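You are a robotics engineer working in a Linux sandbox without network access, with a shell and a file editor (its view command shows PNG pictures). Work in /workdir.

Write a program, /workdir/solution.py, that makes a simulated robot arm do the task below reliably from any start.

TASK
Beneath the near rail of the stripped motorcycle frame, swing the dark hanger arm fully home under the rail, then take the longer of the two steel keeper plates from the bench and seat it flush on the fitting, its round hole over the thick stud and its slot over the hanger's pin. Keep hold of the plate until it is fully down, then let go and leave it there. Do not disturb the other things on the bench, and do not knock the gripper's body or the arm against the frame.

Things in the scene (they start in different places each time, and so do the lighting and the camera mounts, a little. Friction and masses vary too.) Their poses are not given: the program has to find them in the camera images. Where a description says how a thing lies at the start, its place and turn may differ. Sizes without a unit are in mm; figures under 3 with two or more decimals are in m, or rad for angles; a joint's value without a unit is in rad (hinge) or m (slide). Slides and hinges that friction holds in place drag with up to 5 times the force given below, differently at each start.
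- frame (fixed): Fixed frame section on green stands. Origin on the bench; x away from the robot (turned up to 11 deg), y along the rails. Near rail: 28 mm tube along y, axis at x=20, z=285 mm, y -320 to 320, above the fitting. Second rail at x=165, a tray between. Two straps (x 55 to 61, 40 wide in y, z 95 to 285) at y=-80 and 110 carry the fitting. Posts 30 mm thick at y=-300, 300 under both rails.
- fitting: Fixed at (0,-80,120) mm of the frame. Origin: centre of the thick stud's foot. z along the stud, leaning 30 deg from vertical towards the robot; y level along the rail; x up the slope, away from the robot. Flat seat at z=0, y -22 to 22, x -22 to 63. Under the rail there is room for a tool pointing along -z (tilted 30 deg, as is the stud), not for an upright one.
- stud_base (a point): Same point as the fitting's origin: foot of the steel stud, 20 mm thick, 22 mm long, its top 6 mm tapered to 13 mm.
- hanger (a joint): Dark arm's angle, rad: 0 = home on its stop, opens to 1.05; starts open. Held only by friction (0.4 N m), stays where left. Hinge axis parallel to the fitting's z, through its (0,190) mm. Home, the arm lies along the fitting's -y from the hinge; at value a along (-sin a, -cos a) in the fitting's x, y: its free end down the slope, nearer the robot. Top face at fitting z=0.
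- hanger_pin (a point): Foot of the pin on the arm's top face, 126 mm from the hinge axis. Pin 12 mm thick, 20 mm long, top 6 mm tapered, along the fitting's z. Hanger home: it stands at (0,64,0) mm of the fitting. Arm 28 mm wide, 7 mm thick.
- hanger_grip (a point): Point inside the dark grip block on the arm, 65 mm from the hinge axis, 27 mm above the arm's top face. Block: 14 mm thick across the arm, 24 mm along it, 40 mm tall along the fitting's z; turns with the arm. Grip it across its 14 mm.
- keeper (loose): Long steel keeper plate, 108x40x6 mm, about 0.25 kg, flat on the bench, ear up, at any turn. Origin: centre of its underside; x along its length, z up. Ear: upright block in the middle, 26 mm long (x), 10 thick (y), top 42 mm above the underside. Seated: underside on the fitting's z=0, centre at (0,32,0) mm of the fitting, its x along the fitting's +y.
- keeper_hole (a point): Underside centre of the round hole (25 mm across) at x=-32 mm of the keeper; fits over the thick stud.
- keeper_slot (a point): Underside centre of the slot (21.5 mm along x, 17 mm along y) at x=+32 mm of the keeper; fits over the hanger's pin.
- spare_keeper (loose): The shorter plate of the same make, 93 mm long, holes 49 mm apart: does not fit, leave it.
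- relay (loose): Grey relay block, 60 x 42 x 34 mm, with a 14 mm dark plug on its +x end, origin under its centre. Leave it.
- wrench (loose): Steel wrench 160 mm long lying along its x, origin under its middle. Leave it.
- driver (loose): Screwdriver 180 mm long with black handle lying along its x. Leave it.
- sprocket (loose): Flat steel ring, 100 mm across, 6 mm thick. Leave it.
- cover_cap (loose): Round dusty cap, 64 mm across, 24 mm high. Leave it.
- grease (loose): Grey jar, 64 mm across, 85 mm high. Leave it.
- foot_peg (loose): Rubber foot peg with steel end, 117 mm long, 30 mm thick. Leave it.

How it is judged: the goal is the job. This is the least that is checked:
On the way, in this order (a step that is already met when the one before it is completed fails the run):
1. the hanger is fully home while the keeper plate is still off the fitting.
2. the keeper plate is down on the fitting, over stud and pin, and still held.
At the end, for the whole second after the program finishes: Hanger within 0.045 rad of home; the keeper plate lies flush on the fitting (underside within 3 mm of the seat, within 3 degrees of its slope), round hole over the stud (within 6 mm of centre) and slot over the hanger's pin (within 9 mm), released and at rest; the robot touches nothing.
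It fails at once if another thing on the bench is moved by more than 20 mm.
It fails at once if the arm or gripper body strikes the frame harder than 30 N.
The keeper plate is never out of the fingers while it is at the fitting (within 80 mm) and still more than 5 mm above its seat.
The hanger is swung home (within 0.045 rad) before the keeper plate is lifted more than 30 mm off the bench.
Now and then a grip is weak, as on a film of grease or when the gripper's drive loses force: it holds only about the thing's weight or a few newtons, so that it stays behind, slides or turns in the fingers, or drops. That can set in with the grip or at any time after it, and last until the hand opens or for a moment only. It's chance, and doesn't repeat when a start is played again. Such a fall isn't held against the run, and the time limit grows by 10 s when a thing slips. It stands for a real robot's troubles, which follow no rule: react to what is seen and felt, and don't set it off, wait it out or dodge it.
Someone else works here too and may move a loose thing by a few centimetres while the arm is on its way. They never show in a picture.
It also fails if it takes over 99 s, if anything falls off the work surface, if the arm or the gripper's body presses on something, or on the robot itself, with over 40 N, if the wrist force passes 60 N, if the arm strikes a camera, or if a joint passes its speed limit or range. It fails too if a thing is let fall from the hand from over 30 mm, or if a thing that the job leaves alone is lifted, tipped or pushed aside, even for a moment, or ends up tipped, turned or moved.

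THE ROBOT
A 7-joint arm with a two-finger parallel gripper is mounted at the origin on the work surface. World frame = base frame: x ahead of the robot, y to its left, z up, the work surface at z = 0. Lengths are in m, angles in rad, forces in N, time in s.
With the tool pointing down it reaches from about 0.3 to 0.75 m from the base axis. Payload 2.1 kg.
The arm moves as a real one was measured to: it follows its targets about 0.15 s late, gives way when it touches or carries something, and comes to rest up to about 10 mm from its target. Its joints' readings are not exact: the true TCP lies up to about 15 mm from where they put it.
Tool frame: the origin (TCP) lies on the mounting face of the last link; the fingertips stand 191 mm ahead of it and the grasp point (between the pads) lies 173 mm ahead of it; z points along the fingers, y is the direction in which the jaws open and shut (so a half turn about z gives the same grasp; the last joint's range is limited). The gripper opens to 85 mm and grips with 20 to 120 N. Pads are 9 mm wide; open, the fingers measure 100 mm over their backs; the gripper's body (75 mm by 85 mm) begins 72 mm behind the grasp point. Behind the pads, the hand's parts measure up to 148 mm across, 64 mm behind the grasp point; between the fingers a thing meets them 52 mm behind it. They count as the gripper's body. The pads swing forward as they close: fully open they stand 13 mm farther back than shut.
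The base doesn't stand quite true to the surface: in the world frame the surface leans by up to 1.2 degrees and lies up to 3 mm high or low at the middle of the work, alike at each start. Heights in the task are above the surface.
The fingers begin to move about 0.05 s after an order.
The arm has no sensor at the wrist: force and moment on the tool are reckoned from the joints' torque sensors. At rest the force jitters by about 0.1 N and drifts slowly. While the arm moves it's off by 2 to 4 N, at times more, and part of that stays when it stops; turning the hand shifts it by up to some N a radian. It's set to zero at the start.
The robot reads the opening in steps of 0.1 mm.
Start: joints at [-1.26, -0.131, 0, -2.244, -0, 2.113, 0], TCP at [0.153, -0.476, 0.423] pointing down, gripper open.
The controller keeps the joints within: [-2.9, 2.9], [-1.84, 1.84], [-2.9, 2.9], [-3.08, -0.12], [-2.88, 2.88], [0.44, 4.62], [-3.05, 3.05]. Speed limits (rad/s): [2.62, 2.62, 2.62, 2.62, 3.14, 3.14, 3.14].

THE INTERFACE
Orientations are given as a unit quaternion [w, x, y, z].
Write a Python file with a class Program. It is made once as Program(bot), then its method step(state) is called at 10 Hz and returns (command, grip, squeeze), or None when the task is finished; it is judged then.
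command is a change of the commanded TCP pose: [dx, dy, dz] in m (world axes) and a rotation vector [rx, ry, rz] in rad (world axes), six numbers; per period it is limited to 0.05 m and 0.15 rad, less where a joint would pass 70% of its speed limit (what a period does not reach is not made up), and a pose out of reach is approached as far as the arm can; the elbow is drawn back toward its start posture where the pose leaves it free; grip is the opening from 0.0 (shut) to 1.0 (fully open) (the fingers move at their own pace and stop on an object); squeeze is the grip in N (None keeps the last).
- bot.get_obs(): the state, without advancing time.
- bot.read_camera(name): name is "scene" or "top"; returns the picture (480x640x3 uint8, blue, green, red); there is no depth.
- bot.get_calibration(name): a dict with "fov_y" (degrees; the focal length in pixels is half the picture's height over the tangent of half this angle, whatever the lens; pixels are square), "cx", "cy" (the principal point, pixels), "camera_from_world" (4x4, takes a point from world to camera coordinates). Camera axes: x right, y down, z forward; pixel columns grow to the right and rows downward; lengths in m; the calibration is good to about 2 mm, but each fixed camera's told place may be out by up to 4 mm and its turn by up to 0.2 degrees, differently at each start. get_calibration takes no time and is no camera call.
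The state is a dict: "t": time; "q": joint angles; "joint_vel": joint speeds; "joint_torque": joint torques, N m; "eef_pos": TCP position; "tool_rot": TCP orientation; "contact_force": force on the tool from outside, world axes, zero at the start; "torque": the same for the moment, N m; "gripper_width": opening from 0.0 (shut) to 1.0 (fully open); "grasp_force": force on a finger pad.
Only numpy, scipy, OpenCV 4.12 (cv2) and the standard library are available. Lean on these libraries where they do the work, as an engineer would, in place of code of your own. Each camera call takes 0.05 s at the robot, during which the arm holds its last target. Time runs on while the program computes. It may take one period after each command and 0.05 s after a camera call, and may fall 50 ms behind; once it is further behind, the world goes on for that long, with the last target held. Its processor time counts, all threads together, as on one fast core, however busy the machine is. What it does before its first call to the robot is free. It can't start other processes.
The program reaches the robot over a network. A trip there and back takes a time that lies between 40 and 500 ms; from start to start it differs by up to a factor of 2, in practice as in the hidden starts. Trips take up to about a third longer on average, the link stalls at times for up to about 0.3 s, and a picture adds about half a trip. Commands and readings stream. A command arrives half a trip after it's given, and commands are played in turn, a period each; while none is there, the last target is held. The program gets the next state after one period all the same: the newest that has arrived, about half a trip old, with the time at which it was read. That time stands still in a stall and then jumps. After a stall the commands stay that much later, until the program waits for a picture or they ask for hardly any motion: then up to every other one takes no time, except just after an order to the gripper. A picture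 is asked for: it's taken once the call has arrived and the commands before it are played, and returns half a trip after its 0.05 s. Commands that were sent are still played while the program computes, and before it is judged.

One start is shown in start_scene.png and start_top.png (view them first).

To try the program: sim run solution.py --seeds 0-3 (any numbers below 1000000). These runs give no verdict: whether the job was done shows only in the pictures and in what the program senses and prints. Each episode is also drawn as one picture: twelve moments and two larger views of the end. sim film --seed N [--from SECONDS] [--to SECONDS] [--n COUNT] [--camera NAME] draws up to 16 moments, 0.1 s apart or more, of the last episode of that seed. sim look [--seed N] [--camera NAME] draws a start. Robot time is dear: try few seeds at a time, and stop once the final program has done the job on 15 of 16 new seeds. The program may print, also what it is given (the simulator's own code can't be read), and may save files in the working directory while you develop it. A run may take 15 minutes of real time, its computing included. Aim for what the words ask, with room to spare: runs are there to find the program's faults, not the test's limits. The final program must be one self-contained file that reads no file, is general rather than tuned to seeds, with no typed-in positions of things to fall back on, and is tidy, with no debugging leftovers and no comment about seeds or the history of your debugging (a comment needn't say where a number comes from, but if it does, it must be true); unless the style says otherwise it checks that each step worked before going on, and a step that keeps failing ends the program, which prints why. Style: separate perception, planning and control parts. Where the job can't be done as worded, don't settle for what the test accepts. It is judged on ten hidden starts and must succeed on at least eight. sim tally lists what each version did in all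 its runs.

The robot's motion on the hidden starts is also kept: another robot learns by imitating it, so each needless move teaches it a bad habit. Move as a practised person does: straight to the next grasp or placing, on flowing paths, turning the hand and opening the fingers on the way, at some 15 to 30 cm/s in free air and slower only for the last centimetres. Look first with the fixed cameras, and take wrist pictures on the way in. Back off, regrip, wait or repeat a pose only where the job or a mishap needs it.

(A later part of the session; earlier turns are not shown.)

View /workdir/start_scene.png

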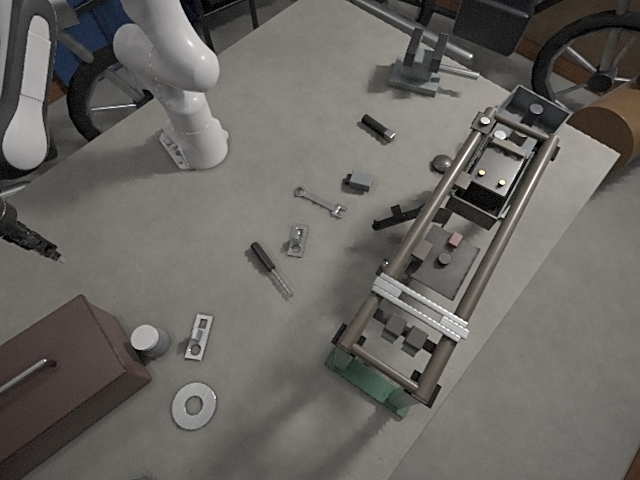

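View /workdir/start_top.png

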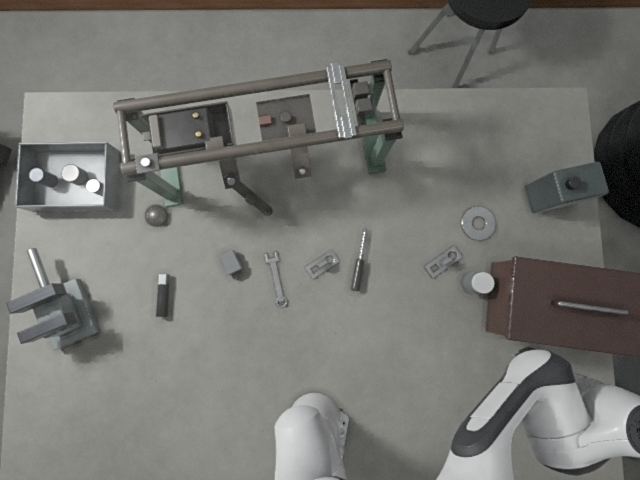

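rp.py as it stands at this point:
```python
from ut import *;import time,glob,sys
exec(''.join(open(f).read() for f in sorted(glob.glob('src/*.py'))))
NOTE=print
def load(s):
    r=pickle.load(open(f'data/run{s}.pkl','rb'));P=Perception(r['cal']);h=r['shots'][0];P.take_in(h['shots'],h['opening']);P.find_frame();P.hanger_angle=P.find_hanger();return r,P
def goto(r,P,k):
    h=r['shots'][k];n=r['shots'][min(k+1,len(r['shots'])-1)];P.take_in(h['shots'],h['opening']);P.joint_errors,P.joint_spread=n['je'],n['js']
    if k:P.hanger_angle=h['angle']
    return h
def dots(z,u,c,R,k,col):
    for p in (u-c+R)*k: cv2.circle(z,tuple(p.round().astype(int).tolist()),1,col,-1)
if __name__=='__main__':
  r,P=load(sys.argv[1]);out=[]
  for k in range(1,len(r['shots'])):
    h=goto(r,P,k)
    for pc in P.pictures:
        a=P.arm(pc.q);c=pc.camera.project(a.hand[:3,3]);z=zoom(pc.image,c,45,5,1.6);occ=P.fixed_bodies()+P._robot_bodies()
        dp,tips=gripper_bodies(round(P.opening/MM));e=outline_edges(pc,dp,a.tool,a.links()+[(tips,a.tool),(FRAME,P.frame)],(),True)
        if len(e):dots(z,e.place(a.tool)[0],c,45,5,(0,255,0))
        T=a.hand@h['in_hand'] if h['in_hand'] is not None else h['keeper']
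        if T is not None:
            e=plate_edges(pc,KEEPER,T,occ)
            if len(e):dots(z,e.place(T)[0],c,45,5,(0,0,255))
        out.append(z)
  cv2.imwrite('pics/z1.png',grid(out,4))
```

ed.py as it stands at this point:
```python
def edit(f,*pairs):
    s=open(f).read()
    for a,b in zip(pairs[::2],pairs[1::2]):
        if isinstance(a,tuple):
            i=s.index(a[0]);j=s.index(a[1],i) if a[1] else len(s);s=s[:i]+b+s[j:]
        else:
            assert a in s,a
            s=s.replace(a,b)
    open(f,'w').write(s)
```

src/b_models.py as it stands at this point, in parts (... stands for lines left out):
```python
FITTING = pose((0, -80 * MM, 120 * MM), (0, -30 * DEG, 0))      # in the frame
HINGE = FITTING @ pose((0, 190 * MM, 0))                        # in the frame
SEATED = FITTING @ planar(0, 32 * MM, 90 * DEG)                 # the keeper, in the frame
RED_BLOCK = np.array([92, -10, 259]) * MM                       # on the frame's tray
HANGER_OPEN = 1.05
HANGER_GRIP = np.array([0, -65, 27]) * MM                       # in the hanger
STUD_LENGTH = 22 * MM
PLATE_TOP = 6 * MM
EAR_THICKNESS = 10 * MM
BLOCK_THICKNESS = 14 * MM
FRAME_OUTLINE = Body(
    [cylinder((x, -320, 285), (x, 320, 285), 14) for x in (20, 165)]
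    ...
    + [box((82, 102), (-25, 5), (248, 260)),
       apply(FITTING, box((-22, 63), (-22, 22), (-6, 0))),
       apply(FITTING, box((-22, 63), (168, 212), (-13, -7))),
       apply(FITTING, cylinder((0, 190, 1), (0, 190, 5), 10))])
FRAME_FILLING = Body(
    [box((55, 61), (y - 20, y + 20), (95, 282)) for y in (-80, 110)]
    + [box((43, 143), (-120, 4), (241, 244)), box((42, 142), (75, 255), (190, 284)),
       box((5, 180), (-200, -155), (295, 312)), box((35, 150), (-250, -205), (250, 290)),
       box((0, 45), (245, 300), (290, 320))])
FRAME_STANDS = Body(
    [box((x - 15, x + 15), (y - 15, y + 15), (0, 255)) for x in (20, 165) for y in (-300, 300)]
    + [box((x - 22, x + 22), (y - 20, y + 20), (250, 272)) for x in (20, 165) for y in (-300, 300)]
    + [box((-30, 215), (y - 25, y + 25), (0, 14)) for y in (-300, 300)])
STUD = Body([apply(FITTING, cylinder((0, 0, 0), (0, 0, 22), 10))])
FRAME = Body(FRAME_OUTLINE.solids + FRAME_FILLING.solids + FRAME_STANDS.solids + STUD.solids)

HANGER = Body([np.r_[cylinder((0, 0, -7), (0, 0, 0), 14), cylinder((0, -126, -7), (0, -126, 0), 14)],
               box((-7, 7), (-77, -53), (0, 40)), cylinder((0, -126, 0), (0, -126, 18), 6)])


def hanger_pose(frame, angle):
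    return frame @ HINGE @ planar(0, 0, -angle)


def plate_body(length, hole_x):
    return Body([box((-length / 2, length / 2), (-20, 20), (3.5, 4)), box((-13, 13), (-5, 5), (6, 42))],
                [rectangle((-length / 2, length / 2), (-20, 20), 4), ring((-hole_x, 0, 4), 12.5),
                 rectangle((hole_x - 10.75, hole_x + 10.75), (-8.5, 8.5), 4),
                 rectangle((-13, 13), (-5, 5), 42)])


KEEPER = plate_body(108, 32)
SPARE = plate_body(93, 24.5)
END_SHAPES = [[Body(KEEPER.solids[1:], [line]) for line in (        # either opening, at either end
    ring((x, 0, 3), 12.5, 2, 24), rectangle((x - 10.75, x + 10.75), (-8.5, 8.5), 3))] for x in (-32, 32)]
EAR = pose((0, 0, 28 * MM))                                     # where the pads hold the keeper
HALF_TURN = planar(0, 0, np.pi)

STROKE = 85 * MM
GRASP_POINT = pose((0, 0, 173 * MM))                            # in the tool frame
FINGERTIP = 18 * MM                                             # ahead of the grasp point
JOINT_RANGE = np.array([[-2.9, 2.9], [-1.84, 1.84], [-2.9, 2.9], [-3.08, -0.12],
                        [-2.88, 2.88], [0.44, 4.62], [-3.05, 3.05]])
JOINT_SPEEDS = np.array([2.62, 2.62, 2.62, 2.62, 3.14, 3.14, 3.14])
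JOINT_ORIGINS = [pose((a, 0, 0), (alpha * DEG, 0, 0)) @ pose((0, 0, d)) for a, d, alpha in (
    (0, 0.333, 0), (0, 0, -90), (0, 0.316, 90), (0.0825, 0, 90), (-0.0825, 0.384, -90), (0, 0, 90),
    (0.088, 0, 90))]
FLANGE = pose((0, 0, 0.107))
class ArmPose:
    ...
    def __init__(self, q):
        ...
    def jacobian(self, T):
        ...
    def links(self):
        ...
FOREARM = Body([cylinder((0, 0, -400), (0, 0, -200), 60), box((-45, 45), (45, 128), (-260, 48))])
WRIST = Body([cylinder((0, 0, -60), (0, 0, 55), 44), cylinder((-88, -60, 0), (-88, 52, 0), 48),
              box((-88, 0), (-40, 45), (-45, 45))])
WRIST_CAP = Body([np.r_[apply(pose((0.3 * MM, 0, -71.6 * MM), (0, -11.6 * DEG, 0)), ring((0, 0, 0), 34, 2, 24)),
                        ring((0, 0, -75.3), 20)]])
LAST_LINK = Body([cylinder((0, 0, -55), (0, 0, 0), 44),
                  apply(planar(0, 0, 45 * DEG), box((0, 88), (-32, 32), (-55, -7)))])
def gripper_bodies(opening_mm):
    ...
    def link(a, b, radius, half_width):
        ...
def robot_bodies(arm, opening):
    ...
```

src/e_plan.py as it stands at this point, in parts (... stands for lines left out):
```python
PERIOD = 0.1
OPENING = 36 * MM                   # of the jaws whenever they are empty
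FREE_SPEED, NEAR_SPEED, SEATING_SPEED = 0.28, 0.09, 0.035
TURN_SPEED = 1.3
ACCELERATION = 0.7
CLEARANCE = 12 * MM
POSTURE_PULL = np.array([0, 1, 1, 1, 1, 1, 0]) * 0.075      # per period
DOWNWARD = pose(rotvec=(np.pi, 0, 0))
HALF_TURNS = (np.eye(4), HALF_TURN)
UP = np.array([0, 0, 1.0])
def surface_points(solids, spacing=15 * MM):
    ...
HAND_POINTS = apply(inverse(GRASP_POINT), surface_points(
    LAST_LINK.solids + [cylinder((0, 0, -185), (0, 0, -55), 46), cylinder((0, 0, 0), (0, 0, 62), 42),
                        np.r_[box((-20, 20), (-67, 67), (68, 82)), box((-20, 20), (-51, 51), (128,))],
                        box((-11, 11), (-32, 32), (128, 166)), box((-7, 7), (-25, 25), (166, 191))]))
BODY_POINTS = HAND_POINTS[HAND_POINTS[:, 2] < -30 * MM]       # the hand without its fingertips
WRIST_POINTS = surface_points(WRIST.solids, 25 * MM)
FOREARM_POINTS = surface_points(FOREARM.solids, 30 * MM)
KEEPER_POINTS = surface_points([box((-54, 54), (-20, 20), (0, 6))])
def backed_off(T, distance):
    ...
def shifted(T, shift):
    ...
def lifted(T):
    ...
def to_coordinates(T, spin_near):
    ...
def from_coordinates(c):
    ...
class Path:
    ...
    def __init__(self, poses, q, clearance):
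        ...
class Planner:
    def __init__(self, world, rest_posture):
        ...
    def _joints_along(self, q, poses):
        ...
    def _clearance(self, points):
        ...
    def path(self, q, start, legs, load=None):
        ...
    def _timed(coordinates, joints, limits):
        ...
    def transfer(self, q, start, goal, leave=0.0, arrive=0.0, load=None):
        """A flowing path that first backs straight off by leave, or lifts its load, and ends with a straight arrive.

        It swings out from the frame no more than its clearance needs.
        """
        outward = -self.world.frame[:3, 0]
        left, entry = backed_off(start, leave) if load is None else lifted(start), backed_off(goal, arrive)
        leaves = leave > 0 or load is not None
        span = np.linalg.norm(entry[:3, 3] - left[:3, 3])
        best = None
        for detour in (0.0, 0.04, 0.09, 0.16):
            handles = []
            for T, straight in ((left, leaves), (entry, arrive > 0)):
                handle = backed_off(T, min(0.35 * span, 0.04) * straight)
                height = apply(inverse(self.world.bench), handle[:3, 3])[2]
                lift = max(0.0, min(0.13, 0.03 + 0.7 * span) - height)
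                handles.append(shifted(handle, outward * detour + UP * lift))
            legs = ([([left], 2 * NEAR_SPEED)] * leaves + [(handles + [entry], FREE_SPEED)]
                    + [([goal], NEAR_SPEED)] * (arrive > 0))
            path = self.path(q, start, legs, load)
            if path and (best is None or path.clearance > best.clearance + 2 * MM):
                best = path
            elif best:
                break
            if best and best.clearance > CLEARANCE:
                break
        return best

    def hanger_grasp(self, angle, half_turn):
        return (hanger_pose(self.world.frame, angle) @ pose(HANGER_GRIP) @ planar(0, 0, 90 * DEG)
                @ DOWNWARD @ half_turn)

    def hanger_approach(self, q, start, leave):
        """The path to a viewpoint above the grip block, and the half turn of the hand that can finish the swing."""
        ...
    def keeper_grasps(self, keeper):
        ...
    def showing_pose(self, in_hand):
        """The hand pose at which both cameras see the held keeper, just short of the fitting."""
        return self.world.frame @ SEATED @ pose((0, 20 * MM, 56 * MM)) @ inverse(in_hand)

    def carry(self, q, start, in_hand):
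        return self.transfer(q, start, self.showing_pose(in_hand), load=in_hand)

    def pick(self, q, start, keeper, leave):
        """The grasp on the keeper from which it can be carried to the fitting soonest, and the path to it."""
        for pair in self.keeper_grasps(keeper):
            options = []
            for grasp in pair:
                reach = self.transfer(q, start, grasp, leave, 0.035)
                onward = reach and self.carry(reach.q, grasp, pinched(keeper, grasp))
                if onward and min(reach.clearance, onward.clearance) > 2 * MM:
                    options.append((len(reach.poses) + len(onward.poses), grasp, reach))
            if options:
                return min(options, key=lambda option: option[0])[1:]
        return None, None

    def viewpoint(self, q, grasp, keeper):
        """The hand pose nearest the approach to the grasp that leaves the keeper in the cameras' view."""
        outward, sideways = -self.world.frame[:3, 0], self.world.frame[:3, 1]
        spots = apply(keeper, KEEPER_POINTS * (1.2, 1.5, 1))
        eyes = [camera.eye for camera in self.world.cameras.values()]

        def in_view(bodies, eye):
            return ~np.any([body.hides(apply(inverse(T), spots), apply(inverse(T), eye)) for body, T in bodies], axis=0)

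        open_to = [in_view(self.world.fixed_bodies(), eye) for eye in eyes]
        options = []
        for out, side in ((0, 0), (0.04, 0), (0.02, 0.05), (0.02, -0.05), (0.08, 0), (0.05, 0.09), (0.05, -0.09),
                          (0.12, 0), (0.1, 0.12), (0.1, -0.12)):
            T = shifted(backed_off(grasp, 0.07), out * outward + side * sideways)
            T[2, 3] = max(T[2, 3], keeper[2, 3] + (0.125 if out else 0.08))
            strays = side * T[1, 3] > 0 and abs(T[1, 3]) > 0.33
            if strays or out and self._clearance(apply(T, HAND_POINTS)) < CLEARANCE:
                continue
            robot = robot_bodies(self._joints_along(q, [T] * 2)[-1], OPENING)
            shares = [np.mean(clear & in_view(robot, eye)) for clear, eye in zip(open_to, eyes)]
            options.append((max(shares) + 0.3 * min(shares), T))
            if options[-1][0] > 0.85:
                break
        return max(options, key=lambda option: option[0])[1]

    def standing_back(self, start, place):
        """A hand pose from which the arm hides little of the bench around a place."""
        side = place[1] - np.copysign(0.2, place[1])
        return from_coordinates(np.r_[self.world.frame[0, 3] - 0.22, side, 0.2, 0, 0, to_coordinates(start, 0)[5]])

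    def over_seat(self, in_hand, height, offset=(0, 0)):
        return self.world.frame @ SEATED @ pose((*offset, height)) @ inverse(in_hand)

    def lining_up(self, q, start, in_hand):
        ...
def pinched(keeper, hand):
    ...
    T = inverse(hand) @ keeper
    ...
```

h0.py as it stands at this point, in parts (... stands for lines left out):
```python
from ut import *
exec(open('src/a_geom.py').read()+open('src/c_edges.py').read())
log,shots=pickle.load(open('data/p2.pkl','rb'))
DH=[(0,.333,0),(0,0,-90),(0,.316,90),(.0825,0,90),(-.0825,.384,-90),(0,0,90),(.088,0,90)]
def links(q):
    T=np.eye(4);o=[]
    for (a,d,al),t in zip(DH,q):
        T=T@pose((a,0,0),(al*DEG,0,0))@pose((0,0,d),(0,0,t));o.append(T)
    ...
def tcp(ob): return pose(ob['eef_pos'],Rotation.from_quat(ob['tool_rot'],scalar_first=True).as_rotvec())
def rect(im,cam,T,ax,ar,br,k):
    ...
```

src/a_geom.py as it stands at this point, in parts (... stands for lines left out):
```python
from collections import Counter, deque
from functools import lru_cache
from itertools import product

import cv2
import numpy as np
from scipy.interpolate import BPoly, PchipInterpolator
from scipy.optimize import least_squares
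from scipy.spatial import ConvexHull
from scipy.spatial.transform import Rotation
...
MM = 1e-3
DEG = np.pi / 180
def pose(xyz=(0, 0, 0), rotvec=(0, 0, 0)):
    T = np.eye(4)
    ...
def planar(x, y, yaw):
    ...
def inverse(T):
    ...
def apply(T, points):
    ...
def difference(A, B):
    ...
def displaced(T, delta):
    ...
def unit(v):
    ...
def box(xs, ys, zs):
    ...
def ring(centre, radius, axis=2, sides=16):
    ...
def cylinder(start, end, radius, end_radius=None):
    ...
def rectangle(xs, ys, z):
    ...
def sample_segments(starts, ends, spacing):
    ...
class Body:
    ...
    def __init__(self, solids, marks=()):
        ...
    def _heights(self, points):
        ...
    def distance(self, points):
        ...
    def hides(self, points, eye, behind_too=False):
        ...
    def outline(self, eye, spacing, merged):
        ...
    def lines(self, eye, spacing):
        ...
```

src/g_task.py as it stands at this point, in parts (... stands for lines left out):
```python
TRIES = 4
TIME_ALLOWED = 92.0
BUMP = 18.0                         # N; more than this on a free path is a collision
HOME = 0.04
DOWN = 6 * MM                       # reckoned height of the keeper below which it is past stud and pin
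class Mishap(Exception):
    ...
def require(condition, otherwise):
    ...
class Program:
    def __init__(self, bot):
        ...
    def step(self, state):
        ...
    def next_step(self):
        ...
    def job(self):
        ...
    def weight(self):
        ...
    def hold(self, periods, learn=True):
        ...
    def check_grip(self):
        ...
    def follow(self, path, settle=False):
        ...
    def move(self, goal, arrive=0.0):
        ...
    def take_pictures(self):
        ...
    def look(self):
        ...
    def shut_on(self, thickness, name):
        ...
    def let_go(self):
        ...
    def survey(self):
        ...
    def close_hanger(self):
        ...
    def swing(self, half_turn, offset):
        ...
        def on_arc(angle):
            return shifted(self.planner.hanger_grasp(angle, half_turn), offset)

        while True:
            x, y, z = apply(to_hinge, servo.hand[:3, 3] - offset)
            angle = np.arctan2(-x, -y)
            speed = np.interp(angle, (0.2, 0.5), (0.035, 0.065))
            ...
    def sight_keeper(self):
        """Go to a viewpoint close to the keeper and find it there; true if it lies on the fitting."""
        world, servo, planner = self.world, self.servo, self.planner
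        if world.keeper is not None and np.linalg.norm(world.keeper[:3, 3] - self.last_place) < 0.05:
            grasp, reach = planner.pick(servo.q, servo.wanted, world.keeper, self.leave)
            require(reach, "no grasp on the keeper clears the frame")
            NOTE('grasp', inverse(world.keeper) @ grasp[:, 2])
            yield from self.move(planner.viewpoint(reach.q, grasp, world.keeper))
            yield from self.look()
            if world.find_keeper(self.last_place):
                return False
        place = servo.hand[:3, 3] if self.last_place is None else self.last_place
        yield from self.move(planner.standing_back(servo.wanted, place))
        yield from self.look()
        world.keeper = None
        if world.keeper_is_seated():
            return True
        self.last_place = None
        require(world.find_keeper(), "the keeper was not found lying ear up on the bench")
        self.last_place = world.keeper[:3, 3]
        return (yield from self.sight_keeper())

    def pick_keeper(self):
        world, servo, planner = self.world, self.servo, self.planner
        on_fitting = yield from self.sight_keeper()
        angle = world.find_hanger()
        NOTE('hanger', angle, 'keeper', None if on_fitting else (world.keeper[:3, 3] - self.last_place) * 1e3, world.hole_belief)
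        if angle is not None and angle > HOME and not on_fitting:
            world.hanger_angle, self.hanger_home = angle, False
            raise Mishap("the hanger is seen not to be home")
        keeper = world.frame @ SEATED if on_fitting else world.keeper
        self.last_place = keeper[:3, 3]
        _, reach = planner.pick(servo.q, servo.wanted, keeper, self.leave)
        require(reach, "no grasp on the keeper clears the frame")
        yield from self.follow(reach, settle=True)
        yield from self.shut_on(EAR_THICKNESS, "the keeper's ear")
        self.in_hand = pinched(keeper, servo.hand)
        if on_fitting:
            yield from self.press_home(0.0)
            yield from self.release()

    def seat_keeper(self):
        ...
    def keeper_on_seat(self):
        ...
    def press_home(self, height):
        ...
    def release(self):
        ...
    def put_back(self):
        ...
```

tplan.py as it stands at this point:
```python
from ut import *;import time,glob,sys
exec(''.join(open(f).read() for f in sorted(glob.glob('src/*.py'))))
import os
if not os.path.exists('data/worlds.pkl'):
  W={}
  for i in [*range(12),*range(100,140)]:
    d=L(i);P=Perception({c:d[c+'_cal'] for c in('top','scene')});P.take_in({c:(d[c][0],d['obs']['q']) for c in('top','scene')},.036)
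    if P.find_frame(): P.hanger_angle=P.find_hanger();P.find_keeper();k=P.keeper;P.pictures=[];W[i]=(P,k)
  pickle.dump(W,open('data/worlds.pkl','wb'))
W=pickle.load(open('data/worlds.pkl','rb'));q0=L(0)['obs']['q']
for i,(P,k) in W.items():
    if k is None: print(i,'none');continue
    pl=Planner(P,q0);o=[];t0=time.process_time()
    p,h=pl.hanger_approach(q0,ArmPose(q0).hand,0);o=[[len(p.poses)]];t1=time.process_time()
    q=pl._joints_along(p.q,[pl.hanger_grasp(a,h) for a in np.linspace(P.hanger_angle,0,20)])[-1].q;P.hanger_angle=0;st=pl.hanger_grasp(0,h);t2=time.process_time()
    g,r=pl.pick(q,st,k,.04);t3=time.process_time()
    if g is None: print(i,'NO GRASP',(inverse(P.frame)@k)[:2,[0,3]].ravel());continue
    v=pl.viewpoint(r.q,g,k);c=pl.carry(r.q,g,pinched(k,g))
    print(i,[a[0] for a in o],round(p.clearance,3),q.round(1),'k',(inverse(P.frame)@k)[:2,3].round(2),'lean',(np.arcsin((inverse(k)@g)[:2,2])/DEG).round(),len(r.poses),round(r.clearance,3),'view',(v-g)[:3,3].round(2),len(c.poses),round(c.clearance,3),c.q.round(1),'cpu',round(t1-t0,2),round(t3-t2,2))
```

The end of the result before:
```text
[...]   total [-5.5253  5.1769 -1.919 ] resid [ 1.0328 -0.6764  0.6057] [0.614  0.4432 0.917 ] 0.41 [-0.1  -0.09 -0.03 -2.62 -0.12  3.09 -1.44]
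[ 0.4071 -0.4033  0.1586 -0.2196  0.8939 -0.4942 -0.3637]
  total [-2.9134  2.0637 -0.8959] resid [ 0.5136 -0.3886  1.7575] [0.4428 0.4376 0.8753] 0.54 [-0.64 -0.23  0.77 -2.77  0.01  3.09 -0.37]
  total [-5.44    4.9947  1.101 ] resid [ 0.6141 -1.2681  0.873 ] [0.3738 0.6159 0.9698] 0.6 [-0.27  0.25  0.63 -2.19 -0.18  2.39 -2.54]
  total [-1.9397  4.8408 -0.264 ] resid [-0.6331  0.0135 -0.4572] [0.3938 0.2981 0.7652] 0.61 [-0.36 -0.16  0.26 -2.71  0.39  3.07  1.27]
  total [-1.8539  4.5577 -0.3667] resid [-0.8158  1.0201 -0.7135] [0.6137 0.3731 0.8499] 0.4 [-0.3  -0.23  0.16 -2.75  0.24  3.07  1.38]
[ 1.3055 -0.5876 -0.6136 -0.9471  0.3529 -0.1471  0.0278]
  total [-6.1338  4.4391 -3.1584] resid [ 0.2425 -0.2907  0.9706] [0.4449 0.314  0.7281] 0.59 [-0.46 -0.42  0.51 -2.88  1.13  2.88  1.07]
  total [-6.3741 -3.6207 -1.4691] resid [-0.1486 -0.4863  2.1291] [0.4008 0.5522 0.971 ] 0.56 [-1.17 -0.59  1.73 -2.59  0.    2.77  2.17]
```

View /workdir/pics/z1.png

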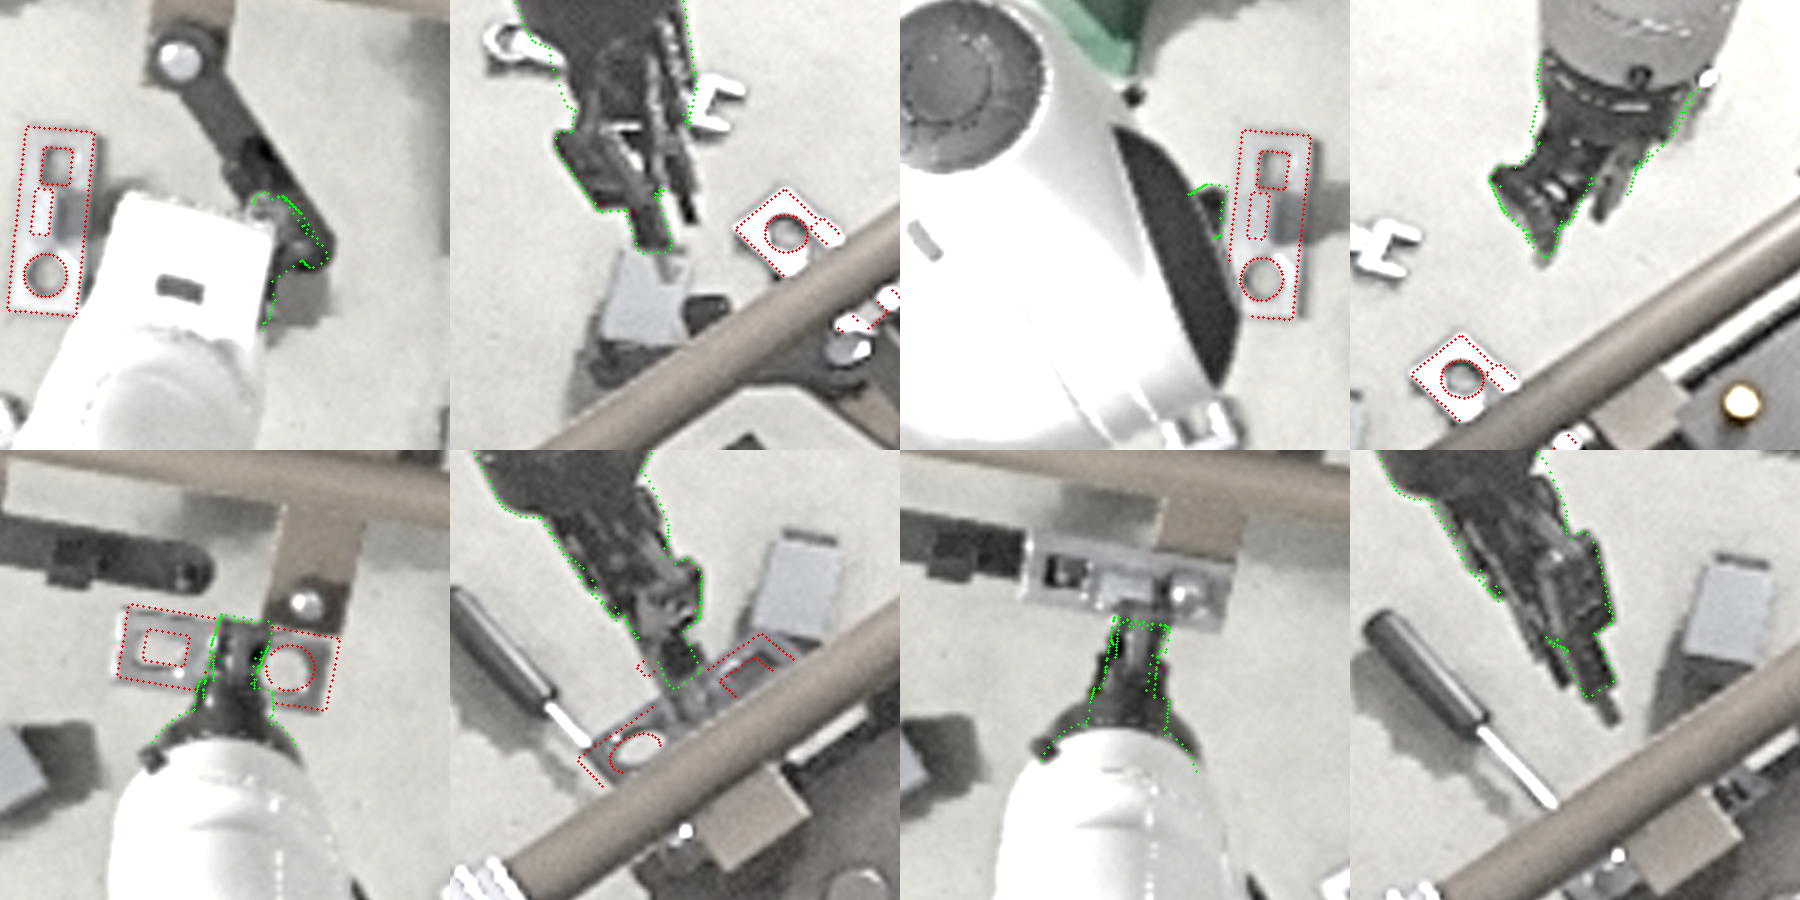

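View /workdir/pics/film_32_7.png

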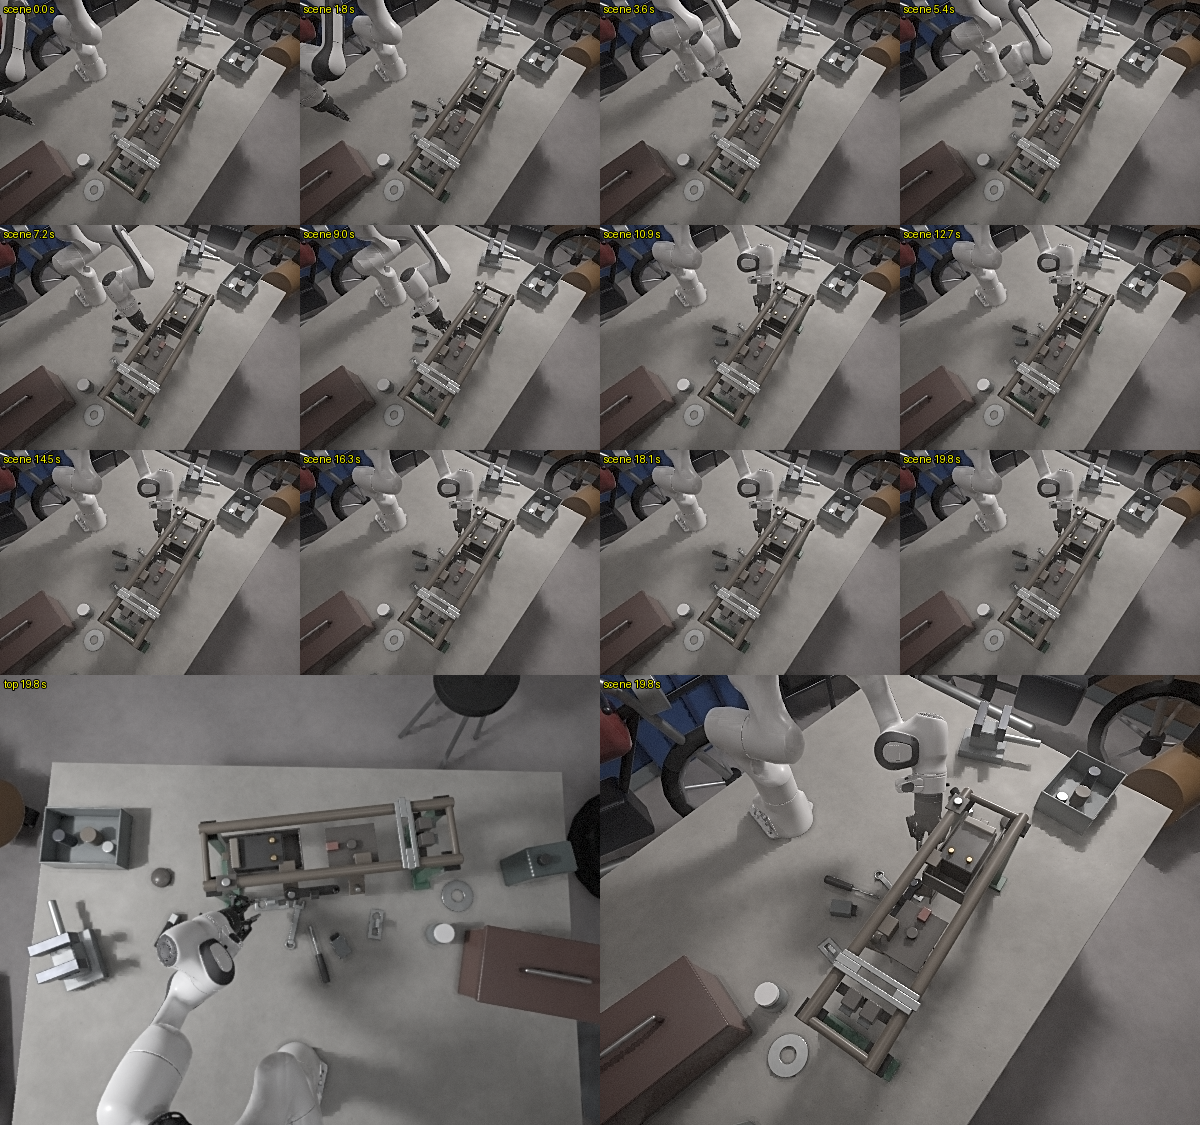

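```bash
cd /workdir; cat > t6.py <<'E'
from rp import *
r,P=load(7);P.find_keeper();h=goto(r,P,2);P.hanger_angle=0;pl=Planner(P,r['shots'][0]['shots']['top'][1]);q=P.arm(P.pictures[0].q)
print([pl._clearance(apply(T,p)) for T,p in((q.hand,HAND_POINTS),(q.wrist,WRIST_POINTS),(q.forearm,FOREARM_POINTS))])
for n,pair in enumerate(pl.keeper_grasps(P.keeper)):
    for g in pair:
        a=pl.transfer(q.q,q.hand,g,0,.035);b=a and pl.carry(a.q,g,pinched(P.keeper,g))
        print((np.arcsin((inverse(P.keeper)@g)[:2,2])/DEG).round(),a and (len(a.poses),round(a.clearance,3),a.q.round(1)),b and (len(b.poses),round(b.clearance,3),b.q.round(1)))
D=pickle.load(open('data/plates.pkl','rb'))
for z in(3,4,5,6):
    B=Body(KEEPER.solids,[rectangle((-54,54),(-20,20),z),ring((-32,0,z),12.5),rectangle((21.25,42.75),(-8.5,8.5),z),rectangle((-13,13),(-5,5),42)]);S=[]
    for i,cams,ims,fr,an,T,T2,hx in D:
        if hx>30 and i<100:
            P.pictures=[Picture(cams[c],ims[c],None) for c in cams];S.append(P._fit_plate(B,T,[(FRAME,fr)])[0])
    print(z,np.mean(S))
# stands overlay
out=[]
for i in(1,9,3):
    d=L(i);P=Perception({c:d[c+'_cal'] for c in('top','scene')});P.take_in({c:(d[c][0],d['obs']['q']) for c in('top','scene')},.036);P.find_frame()
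    for pc,y in((P.pictures[0],-.3),(P.pictures[0],.3),(P.pictures[1],-.3)):
        c=pc.camera.project(apply(P.frame,(0.03,y,.12)));z=zoom(pc.image,c,55,5,1.5);e=outline_edges(pc,FRAME,P.frame);dots(z,e.place(P.frame)[0],c,55,5,(0,0,255));out.append(z)
cv2.imwrite('pics/z1.png',grid(out,3))
E
OMP_NUM_THREADS=1 python3 t6.py
```

View /workdir/pics/z1.png

```text
[np.float32(0.004530877), np.float32(0.04), np.float32(0.04)]
[-0. 20.] None None
[15. 19.] (13, np.float32(0.005), array([-1.8, -0.4,  2.2, -2.6, -0.1,  3.1,  2. ])) (39, np.float32(-0.006), array([ 0.7, -0.5, -1.2, -2.7,  0.1,  2.7, -2.4]))
[-0. 30.] (17, np.float32(0.005), array([-2.2, -0.4,  2.2, -2.7, -0.6,  3.6,  2.3])) (35, np.float32(-0.003), array([-1. ,  0. ,  0.5, -2.3, -2.5,  3.7,  0.3]))
[-0. 30.] (34, np.float32(0.005), array([-2. , -0.6,  2. , -2.7, -0.9,  3.7, -0.5])) (32, np.float32(-0.003), array([-1.1,  0. ,  0.6, -2.3, -2.5,  3.7, -2.8]))
[28. 18.] (9, np.float32(0.005), array([-1.5, -0.7,  2. , -2.6, -0. ,  2.9,  2.2])) (39, np.float32(0.016), array([ 0.9, -0.8, -1.5, -2.5, -0.1,  2.5, -2.4]))
[15. 29.] (13, np.float32(0.005), array([-1.7, -0.6,  2. , -2.7, -0.2,  3.4,  2.3])) (41, np.float32(-0.007), array([ 0.8, -0.8, -1.4, -2.6, -0.6,  2.6, -1.9]))
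[15. 29.] (33, np.float32(0.005), array([-1.6, -0.7,  1.9, -2.6, -1. ,  3.5, -0.2])) (35, np.float32(0.001), array([ 0.4, -0.3, -0.9, -2.6,  0.6,  2.6,  0.4]))
[28. 26.] (9, np.float32(0.005), array([-1.4, -0.8,  2. , -2.6, -0.1,  3.1,  2.4])) (40, np.float32(-0.003), array([ 0.9, -0.9, -1.5, -2.5, -0.3,  2.4, -2.2]))
[-15.  29.] (17, np.float32(0.005), array([-0.7,  0.4,  0.7, -2.7, -0.4,  3.5,  1.6])) (32, np.float32(-0.005), array([-2.4,  0.7,  2. , -2.7, -1.5,  2.6, -0.9]))
[-15.  29.] (35, np.float32(0.003), array([-2.4, -0.7,  2.2, -2.6, -1.1,  4. , -0.5])) None
[-0. 10.] (18, np.float32(0.005), array([-2. , -0.4,  2.3, -2.5,  0.8,  2.8,  1. ])) (34, np.float32(-0.003), array([-0.1, -0.3, -0.2, -2.7,  0.7,  2.9, -2.7]))
[-15.  19.] (19, np.float32(0.004), array([-0.9,  0.4,  0.9, -2.7, -0.1,  3.2,  1.4])) (33, np.float32(-0.005), array([-2.4,  0.7,  1.9, -2.7, -1.5,  2.6, -0.8]))
[-15.  19.] (44, np.float32(0.004), array([ 2.2, -0.4, -2.2, -2.7,  0.1,  3.2, -1.8])) (35, np.float32(-0.005), array([-0.5, -0.3,  0.3, -2.9,  0.3,  3.2,  1.1]))
3 0.6140078881398205
4 0.6403078126101982
5 0.6402016172168825
6 0.6390625320825835
```

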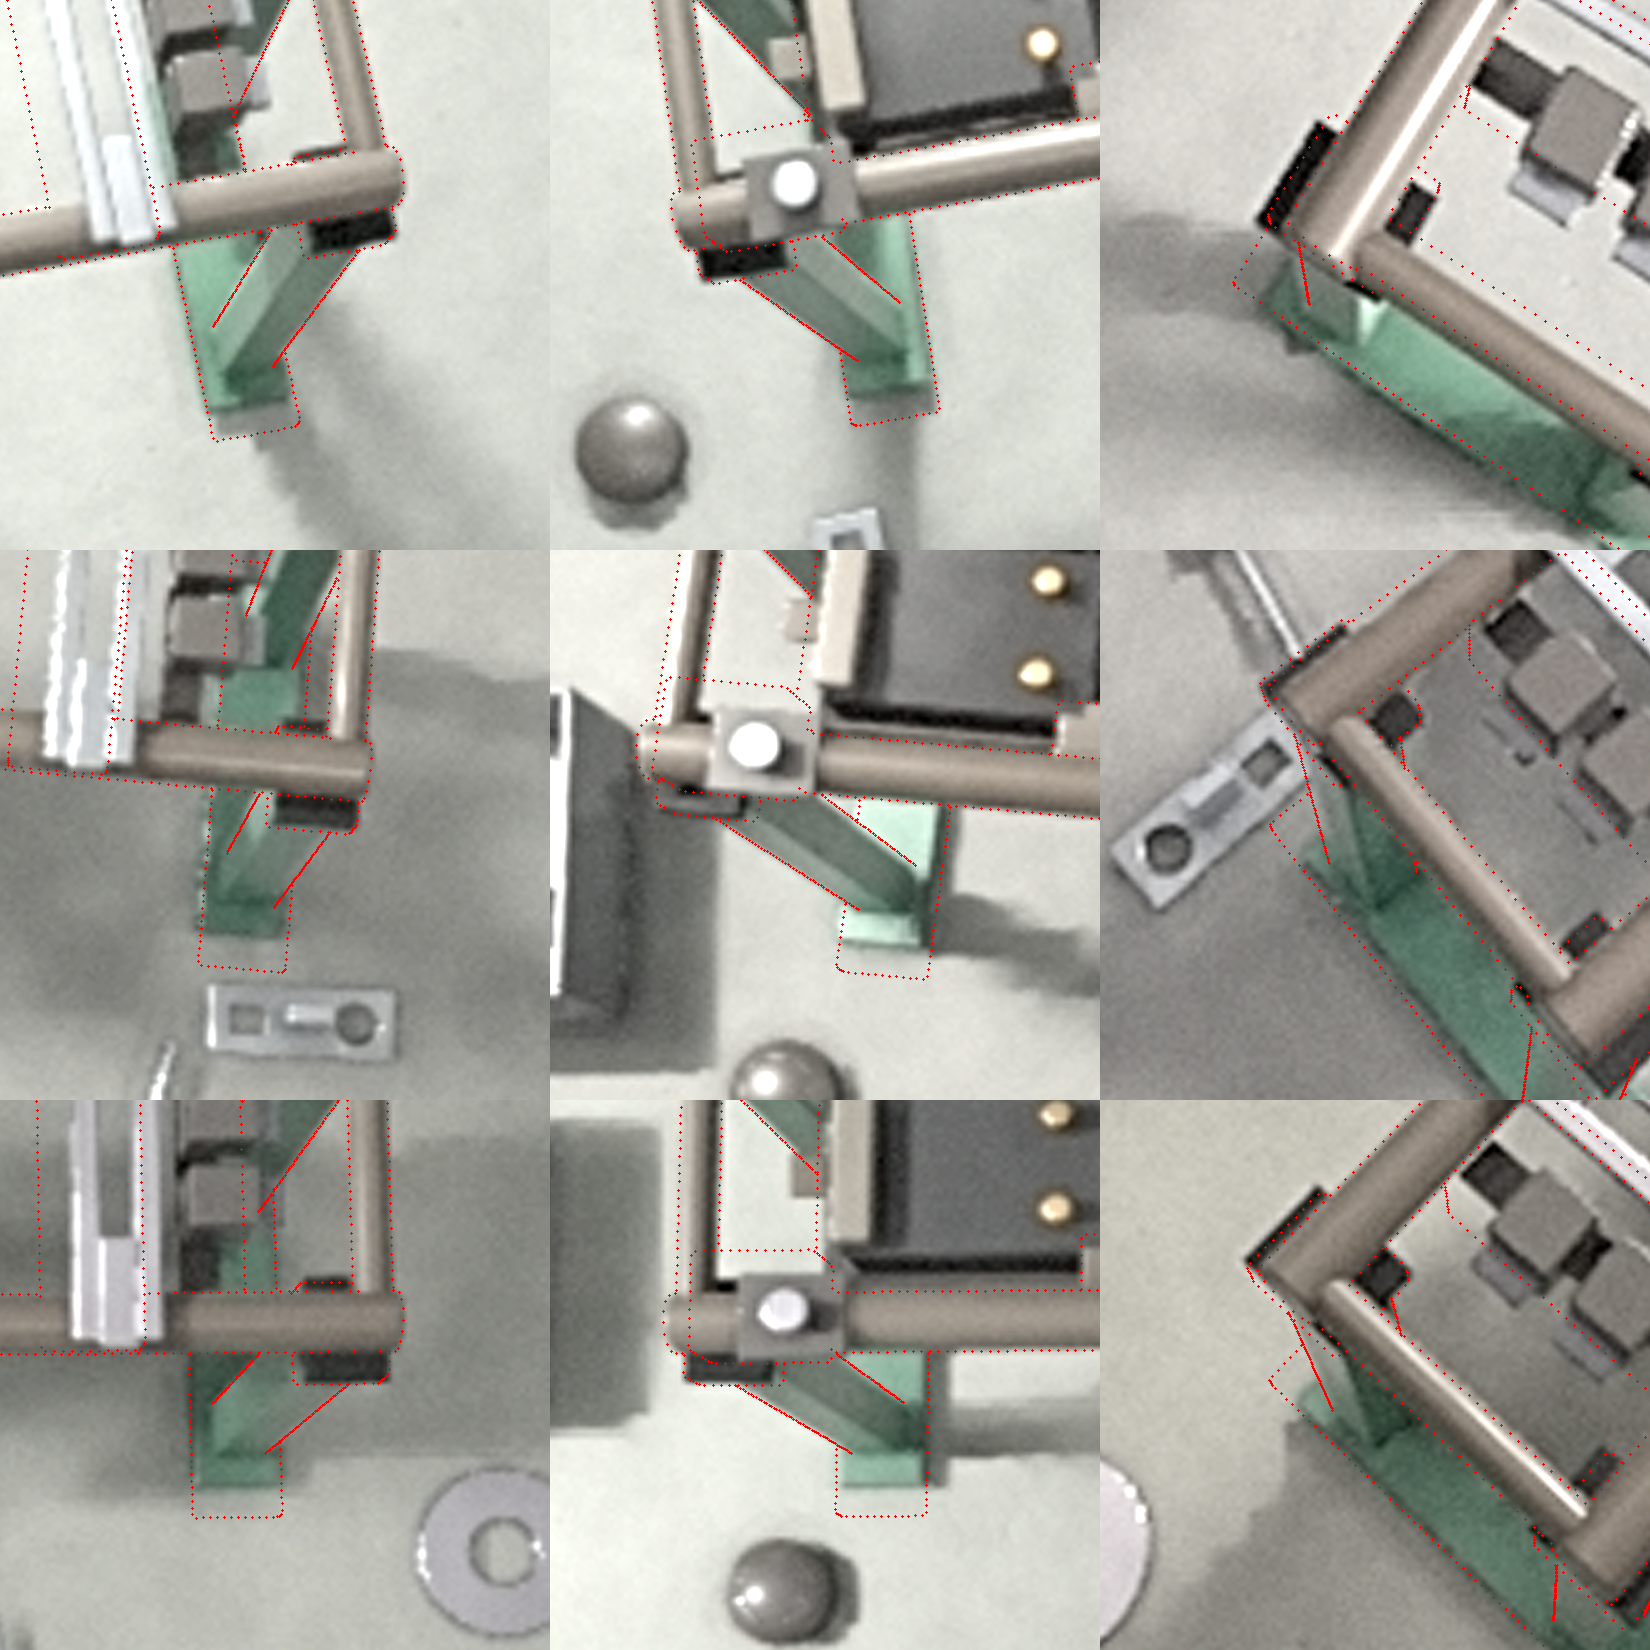

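```bash
cd /workdir; python3 - <<'E'
from ed import edit
edit('src/b_models.py',"box((-30, 215), (y - 25","box((-12, 197), (y - 25","box((5, 180), (-200, -155), (295, 312))","box((5, 180), (-215, -165), (295, 308))",
"box((0, 45), (245, 300), (290, 320))","box((0, 40), (240, 290), (290, 318))",
('def plate_body','KEEPER = '),'''def plate_body(length, hole_x):
    rim = 5.5
    return Body([box((-13, 13), (-5, 5), (6, 42))],
                [rectangle((-length / 2, length / 2), (-20, 20), rim), ring((-hole_x, 0, rim), 12.5),
                 rectangle((hole_x - 10.75, hole_x + 10.75), (-8.5, 8.5), rim),
                 rectangle((-13, 13), (-5, 5), 42)])


''',"Body(KEEPER.solids[1:], [line])","Body(KEEPER.solids, [line])")
edit('src/e_plan.py',
('        best = None\n        for detour','    def hanger_grasp'),'''        best = None
        for detour in (0.0, 0.04, 0.09, 0.16):
            handles = []
            for T, straight in ((left, leaves), (entry, arrive > 0)):
                handle = backed_off(T, min(0.35 * span, 0.04) * straight)
                depth, _, height = apply(inverse(self.world.frame), handle[:3, 3])
                under_frame = detour > 0 and depth > -0.09
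                lift = max(0.0, min(0.08 if under_frame else 0.13, 0.03 + 0.7 * span) - height)
                handles.append(shifted(handle, outward * detour + UP * lift))
            legs = ([([left], 2 * NEAR_SPEED)] * leaves + [(handles + [entry], FREE_SPEED)]
                    + [([goal], NEAR_SPEED)] * (arrive > 0))
            path = self.path(q, start, legs, load)
            if path and (best is None or path.clearance > best.clearance + 2 * MM):
                best = path
            if best and best.clearance > CLEARANCE or span < 0.05:
                break
        return best

''',
('    def pick(','    def standing_back'),'''    def pick(self, q, start, keeper, leave):
        """The grasp on the keeper from which it can be carried to the fitting soonest, and the path to it."""
        options = []
        for pair in islice(self.keeper_grasps(keeper), 6):
            for grasp in pair:
                reach = self.transfer(q, start, grasp, leave, 0.035)
                onward = reach and self.carry(reach.q, grasp, pinched(keeper, grasp))
                if onward:
                    shortfall = max(0.0, 0.7 * CLEARANCE - min(reach.clearance, onward.clearance))
                    options.append((shortfall, len(reach.poses) + len(onward.poses), grasp, reach))
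            if any(option[0] == 0 for option in options):
                break
        options = [option for option in options if option[0] < 0.7 * CLEARANCE]
        return min(options, key=lambda option: option[:2])[2:] if options else (None, None)

    def to_viewpoint(self, q, start, leave, grasp, q_at_grasp, keeper):
        """The path to the hand pose nearest the grasp's approach that leaves the keeper in the cameras' view."""
        outward, sideways = -self.world.frame[:3, 0], self.world.frame[:3, 1]
        spots = apply(keeper, KEEPER_POINTS * (1.2, 1.5, 1))
        eyes = [camera.eye for camera in self.world.cameras.values()]

        def in_view(bodies, eye):
            return ~np.any([body.hides(apply(inverse(T), spots), apply(inverse(T), eye)) for body, T in bodies], axis=0)

        open_to = [in_view(self.world.fixed_bodies(), eye) for eye in eyes]
        options = []
        for out, side in ((0, 0), (0.04, 0), (0.02, 0.05), (0.02, -0.05), (0.08, 0), (0.05, 0.09), (0.05, -0.09),
                          (0.12, 0), (0.1, 0.12), (0.1, -0.12)):
            T = shifted(backed_off(grasp, 0.07), out * outward + side * sideways)
            T[2, 3] = max(T[2, 3], keeper[2, 3] + (0.125 if out else 0.08))
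            strays = side * T[1, 3] > 0 and abs(T[1, 3]) > 0.33
            if strays or self._clearance(apply(T, HAND_POINTS)) < 1.5 * CLEARANCE:
                continue
            robot = robot_bodies(self._joints_along(q_at_grasp, [T] * 2)[-1], OPENING)
            shares = [np.mean(clear & in_view(robot, eye)) for clear, eye in zip(open_to, eyes)]
            options.append((max(shares) + 0.3 * min(shares), T))
            if options[-1][0] > 0.85:
                break
        paths = (self.transfer(q, start, T, leave) for _, T in sorted(options, key=lambda option: -option[0]))
        return next((path for path in paths if path and path.clearance > CLEARANCE / 2), None)

''')
edit('src/a_geom.py','import product','import islice, product')
edit('src/g_task.py',('            require(reach, "no grasp on the keeper clears the frame")\n            NOTE','        place = servo'),'''            NOTE('grasp', reach and inverse(world.keeper) @ grasp[:, 2])
            path = reach and planner.to_viewpoint(servo.q, servo.wanted, self.leave, grasp, reach.q, world.keeper)
            if path:
                yield from self.follow(path)
                yield from self.look()
                if world.find_keeper(self.last_place):
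                    return False
''',"(0.035, 0.065)","(0.045, 0.07)")
E
cat > tplan2.py <<'E'
from rp import *
W=[w for w,k in pickle.load(open('data/worlds.pkl','rb')).values()];q0=L(0)['obs']['q'];rng=np.random.default_rng(int(sys.argv[1]));n=0;tot=0;bad=0
while n<45:
    P=W[0];P.frame=planar(rng.uniform(.52,.69),rng.uniform(-.15,.16),rng.uniform(-11,11)*DEG);P.bench=np.eye(4);P.hanger_angle=rng.uniform(.45,1)
    k=planar(rng.uniform(.38,.56),rng.uniform(-.37,.37),rng.uniform(-np.pi,np.pi));kf=(inverse(P.frame)@k)[:2,3]
    if FRAME.distance(apply(inverse(P.frame)@k,KEEPER_POINTS)).min()<.01 or np.hypot(*k[:2,3])>.62:continue
    tot+=1
    if kf[0]<-.09:continue
    n+=1;pl=Planner(P,q0);p,h=pl.hanger_approach(q0,ArmPose(q0).hand,0)
    if not p:print('no hanger');continue
    q=pl._joints_along(p.q,[pl.hanger_grasp(a,h) for a in np.linspace(P.hanger_angle,0,20)])[-1].q;P.hanger_angle=0;st=pl.hanger_grasp(0,h);t=time.process_time()
    head=f"{kf.round(3)} {np.degrees(np.arctan2(*(inverse(P.frame)@k)[[1,0],0]))%180:.0f}"
    g,r=pl.pick(q,st,k,.04)
    if not r:print(head,'NO GRASP',len(list(pl.keeper_grasps(k))));continue
    v=pl.to_viewpoint(q,st,.04,g,r.q,k);t1=time.process_time()
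    if not v:print(head,'NO VIEW');continue
    g,r=pl.pick(v.q,v.poses[-1],k,0);t2=time.process_time()
    if not r:print(head,'NO GRASP 2');continue
    ih=pinched(k,g);c=pl.carry(r.q,g,ih);s=pl.lining_up(c.q,c.poses[-1],ih);s2=s and pl.path(s.q,s.poses[-1],[([pl.over_seat(ih,0)],.03)])
    print(head,'lean',(np.arcsin((inverse(k)@g)[:2,2])/DEG).round(),[x and (len(x.poses),int(x.clearance*1e3)) for x in(v,r,c,s,s2)],'cpu',round(t1-t,2),round(t2-t1,2))
print(n,tot)
E
OMP_NUM_THREADS=1 python3 tplan2.py 0
```

```text
[-0.072 -0.038] 34 lean [-15.  -0.] [(24, 18), (11, 15), (29, 15), (9, 19), (10, 18)] cpu 0.15 0.12
[-0.082  0.113] 1 lean [-15.  -0.] [(19, 18), (10, 39), (20, 21), (11, 19), (11, 18)] cpu 0.26 0.2
[-0.047 -0.136] 89 lean [-0. 10.] [(32, 18), (11, 14), (31, 14), (9, 22), (29, 18)] cpu 0.19 0.1
[-0.058 -0.179] 120 lean [ 0. -0.] [(29, 18), (13, 17), (15, 13), (9, 21), (10, 18)] cpu 0.06 0.03
[-0.059  0.076] 97 lean [15. 19.] [(11, 18), (10, 12), (31, 11), (8, 21), (10, 18)] cpu 0.26 0.23
[-0.077  0.168] 108 lean [-0. -0.] [(14, 18), (10, 26), (16, 18), (8, 21), (10, 18)] cpu 0.06 0.04
[-0.004 -0.028] 179 lean [40. 23.] [(34, 18), (12, 12), (22, 10), (9, 18), (10, 18)] cpu 0.22 0.19
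[-0.019  0.051] 0 lean [-40.  -0.] [(25, 15), (11, 28), (21, 17), (8, 18), (10, 7)] cpu 0.13 0.09
[-0.085 -0.047] 121 lean [15. -0.] [(13, 15), (8, 14), (34, 14), (8, 19), (10, 18)] cpu 0.12 0.11
[-0.032 -0.159] 168 lean [15. 10.] [(30, 18), (11, 13), (22, 13), (11, 20), (13, 18)] cpu 0.22 0.12
[-0.061  0.01 ] 23 lean [15. -0.] [(16, 18), (11, 16), (17, 15), (8, 19), (10, 18)] cpu 0.12 0.07
[-0.084  0.148] 20 lean [-0. -0.] [(22, 18), (10, 21), (22, 19), (8, 21), (10, 18)] cpu 0.06 0.04
[-0.088 -0.029] 23 lean [-0. -0.] [(17, 18), (12, 18), (17, 18), (10, 21), (13, 18)] cpu 0.06 0.03
[-0.068 -0.149] 95 lean [-0. -0.] [(32, 18), (13, 21), (12, 12), (8, 21), (10, 18)] cpu 0.06 0.02
[-0.083  0.161] 50 lean [15. -0.] [(14, 18), (10, 17), (16, 17), (8, 19), (10, 18)] cpu 0.08 0.08
[0.01  0.019] 82 NO GRASP 0
[-0.047  0.016] 36 lean [-40.  -0.] [(14, 18), (11, 18), (41, 14), (10, 18), (10, 7)] cpu 0.12 0.1
[-0.082  0.223] 6 lean [-0. -0.] [(31, 18), (10, 29), (44, 23), (9, 21), (17, 18)] cpu 0.12 0.1
[-0.087  0.087] 166 lean [-0. -0.] [(17, 18), (12, 19), (17, 19), (8, 21), (10, 18)] cpu 0.12 0.08
[-0.067 -0.206] 136 lean [ 0. -0.] [(21, 18), (13, 26), (14, 17), (8, 21), (10, 18)] cpu 0.08 0.05
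[-0.052 -0.191] 83 lean [15. -0.] [(17, 18), (13, 10), (14, 11), (8, 19), (10, 18)] cpu 0.15 0.1
[-0.07  -0.256] 43 lean [ 0. -0.] [(49, 18), (13, 14), (15, 14), (9, 21), (25, 18)] cpu 0.1 0.04
[-0.022 -0.205] 173 lean [15. -0.] [(48, 18), (11, 28), (23, 25), (8, 19), (10, 18)] cpu 0.15 0.06
[0.049 0.401] 72 lean [15. -0.] [(22, 18), (13, 29), (39, 12), (11, 19), (13, 18)] cpu 1.04 0.82
[-0.058 -0.129] 90 lean [ 15. -10.] [(16, 18), (11, 20), (12, 20), (8, 20), (10, 18)] cpu 0.41 0.31
[0.   0.04] 150 NO GRASP 2
[-0.05   0.315] 93 lean [-0. 20.] [(18, 18), (25, 23), (42, 11), (14, 23), (26, 18)] cpu 0.28 0.25
[-0.021 -0.172] 36 lean [-15.  -0.] [(43, 18), (11, 16), (37, 12), (12, 19), (18, 18)] cpu 0.17 0.08
[-0.038 -0.091] 85 lean [ 40. -23.] [(16, 12), (8, 7), (12, 7), (8, 18), (10, 18)] cpu 0.86 0.4
[ 0.014 -0.112] 139 NO GRASP 2
[-0.029 -0.036] 10 lean [40. -0.] [(29, 18), (13, 29), (22, 21), (8, 18), (10, 18)] cpu 0.47 0.15
[-0.035 -0.191] 41 lean [15. -0.] [(43, 18), (11, 21), (14, 12), (10, 19), (14, 18)] cpu 0.13 0.04
[ 0.019 -0.206] 136 lean [-15. -10.] [(24, 18), (14, 17), (17, 13), (11, 20), (19, 18)] cpu 0.38 0.08
[-0.049 -0.093] 128 lean [40.  8.] [(22, 18), (9, 14), (42, 10), (12, 18), (12, 18)] cpu 0.34 0.25
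[-0.038 -0.436] 115 lean [-0. -0.] [(33, 18), (8, 14), (21, 14), (12, 21), (27, 18)] cpu 0.35 0.16
[0.008 0.165] 119 lean [28.  9.] [(29, 18), (12, 18), (36, 15), (9, 18), (12, 18)] cpu 0.17 0.12
[-0.068 -0.215] 12 lean [ 0. -0.] [(19, 18), (13, 11), (19, 10), (8, 21), (10, 18)] cpu 0.16 0.12
[0.018 0.372] 170 lean [-28.   9.] [(43, 13), (11, 14), (26, 11), (8, 18), (10, 18)] cpu 1.01 0.56
no hanger
[-0.042  0.221] 131 lean [ -0. -10.] [(14, 18), (11, 21), (17, 13), (11, 22), (14, 18)] cpu 0.13 0.1
[-0.082 -0.197] 23 lean [-0. -0.] [(52, 18), (10, 40), (16, 23), (8, 21), (11, 18)] cpu 0.09 0.03
[-0.002 -0.002] 115 NO GRASP 0
[ 0.015 -0.003] 147 NO GRASP 0
[-0.072 -0.153] 14 lean [ 0. -0.] [(49, 18), (12, 31), (41, 26), (8, 21), (10, 18)] cpu 0.17 0.11
[-0.066  0.242] 142 lean [ 0. -0.] [(16, 18), (10, 13), (18, 13), (8, 21), (10, 18)] cpu 0.2 0.19
45 198
```

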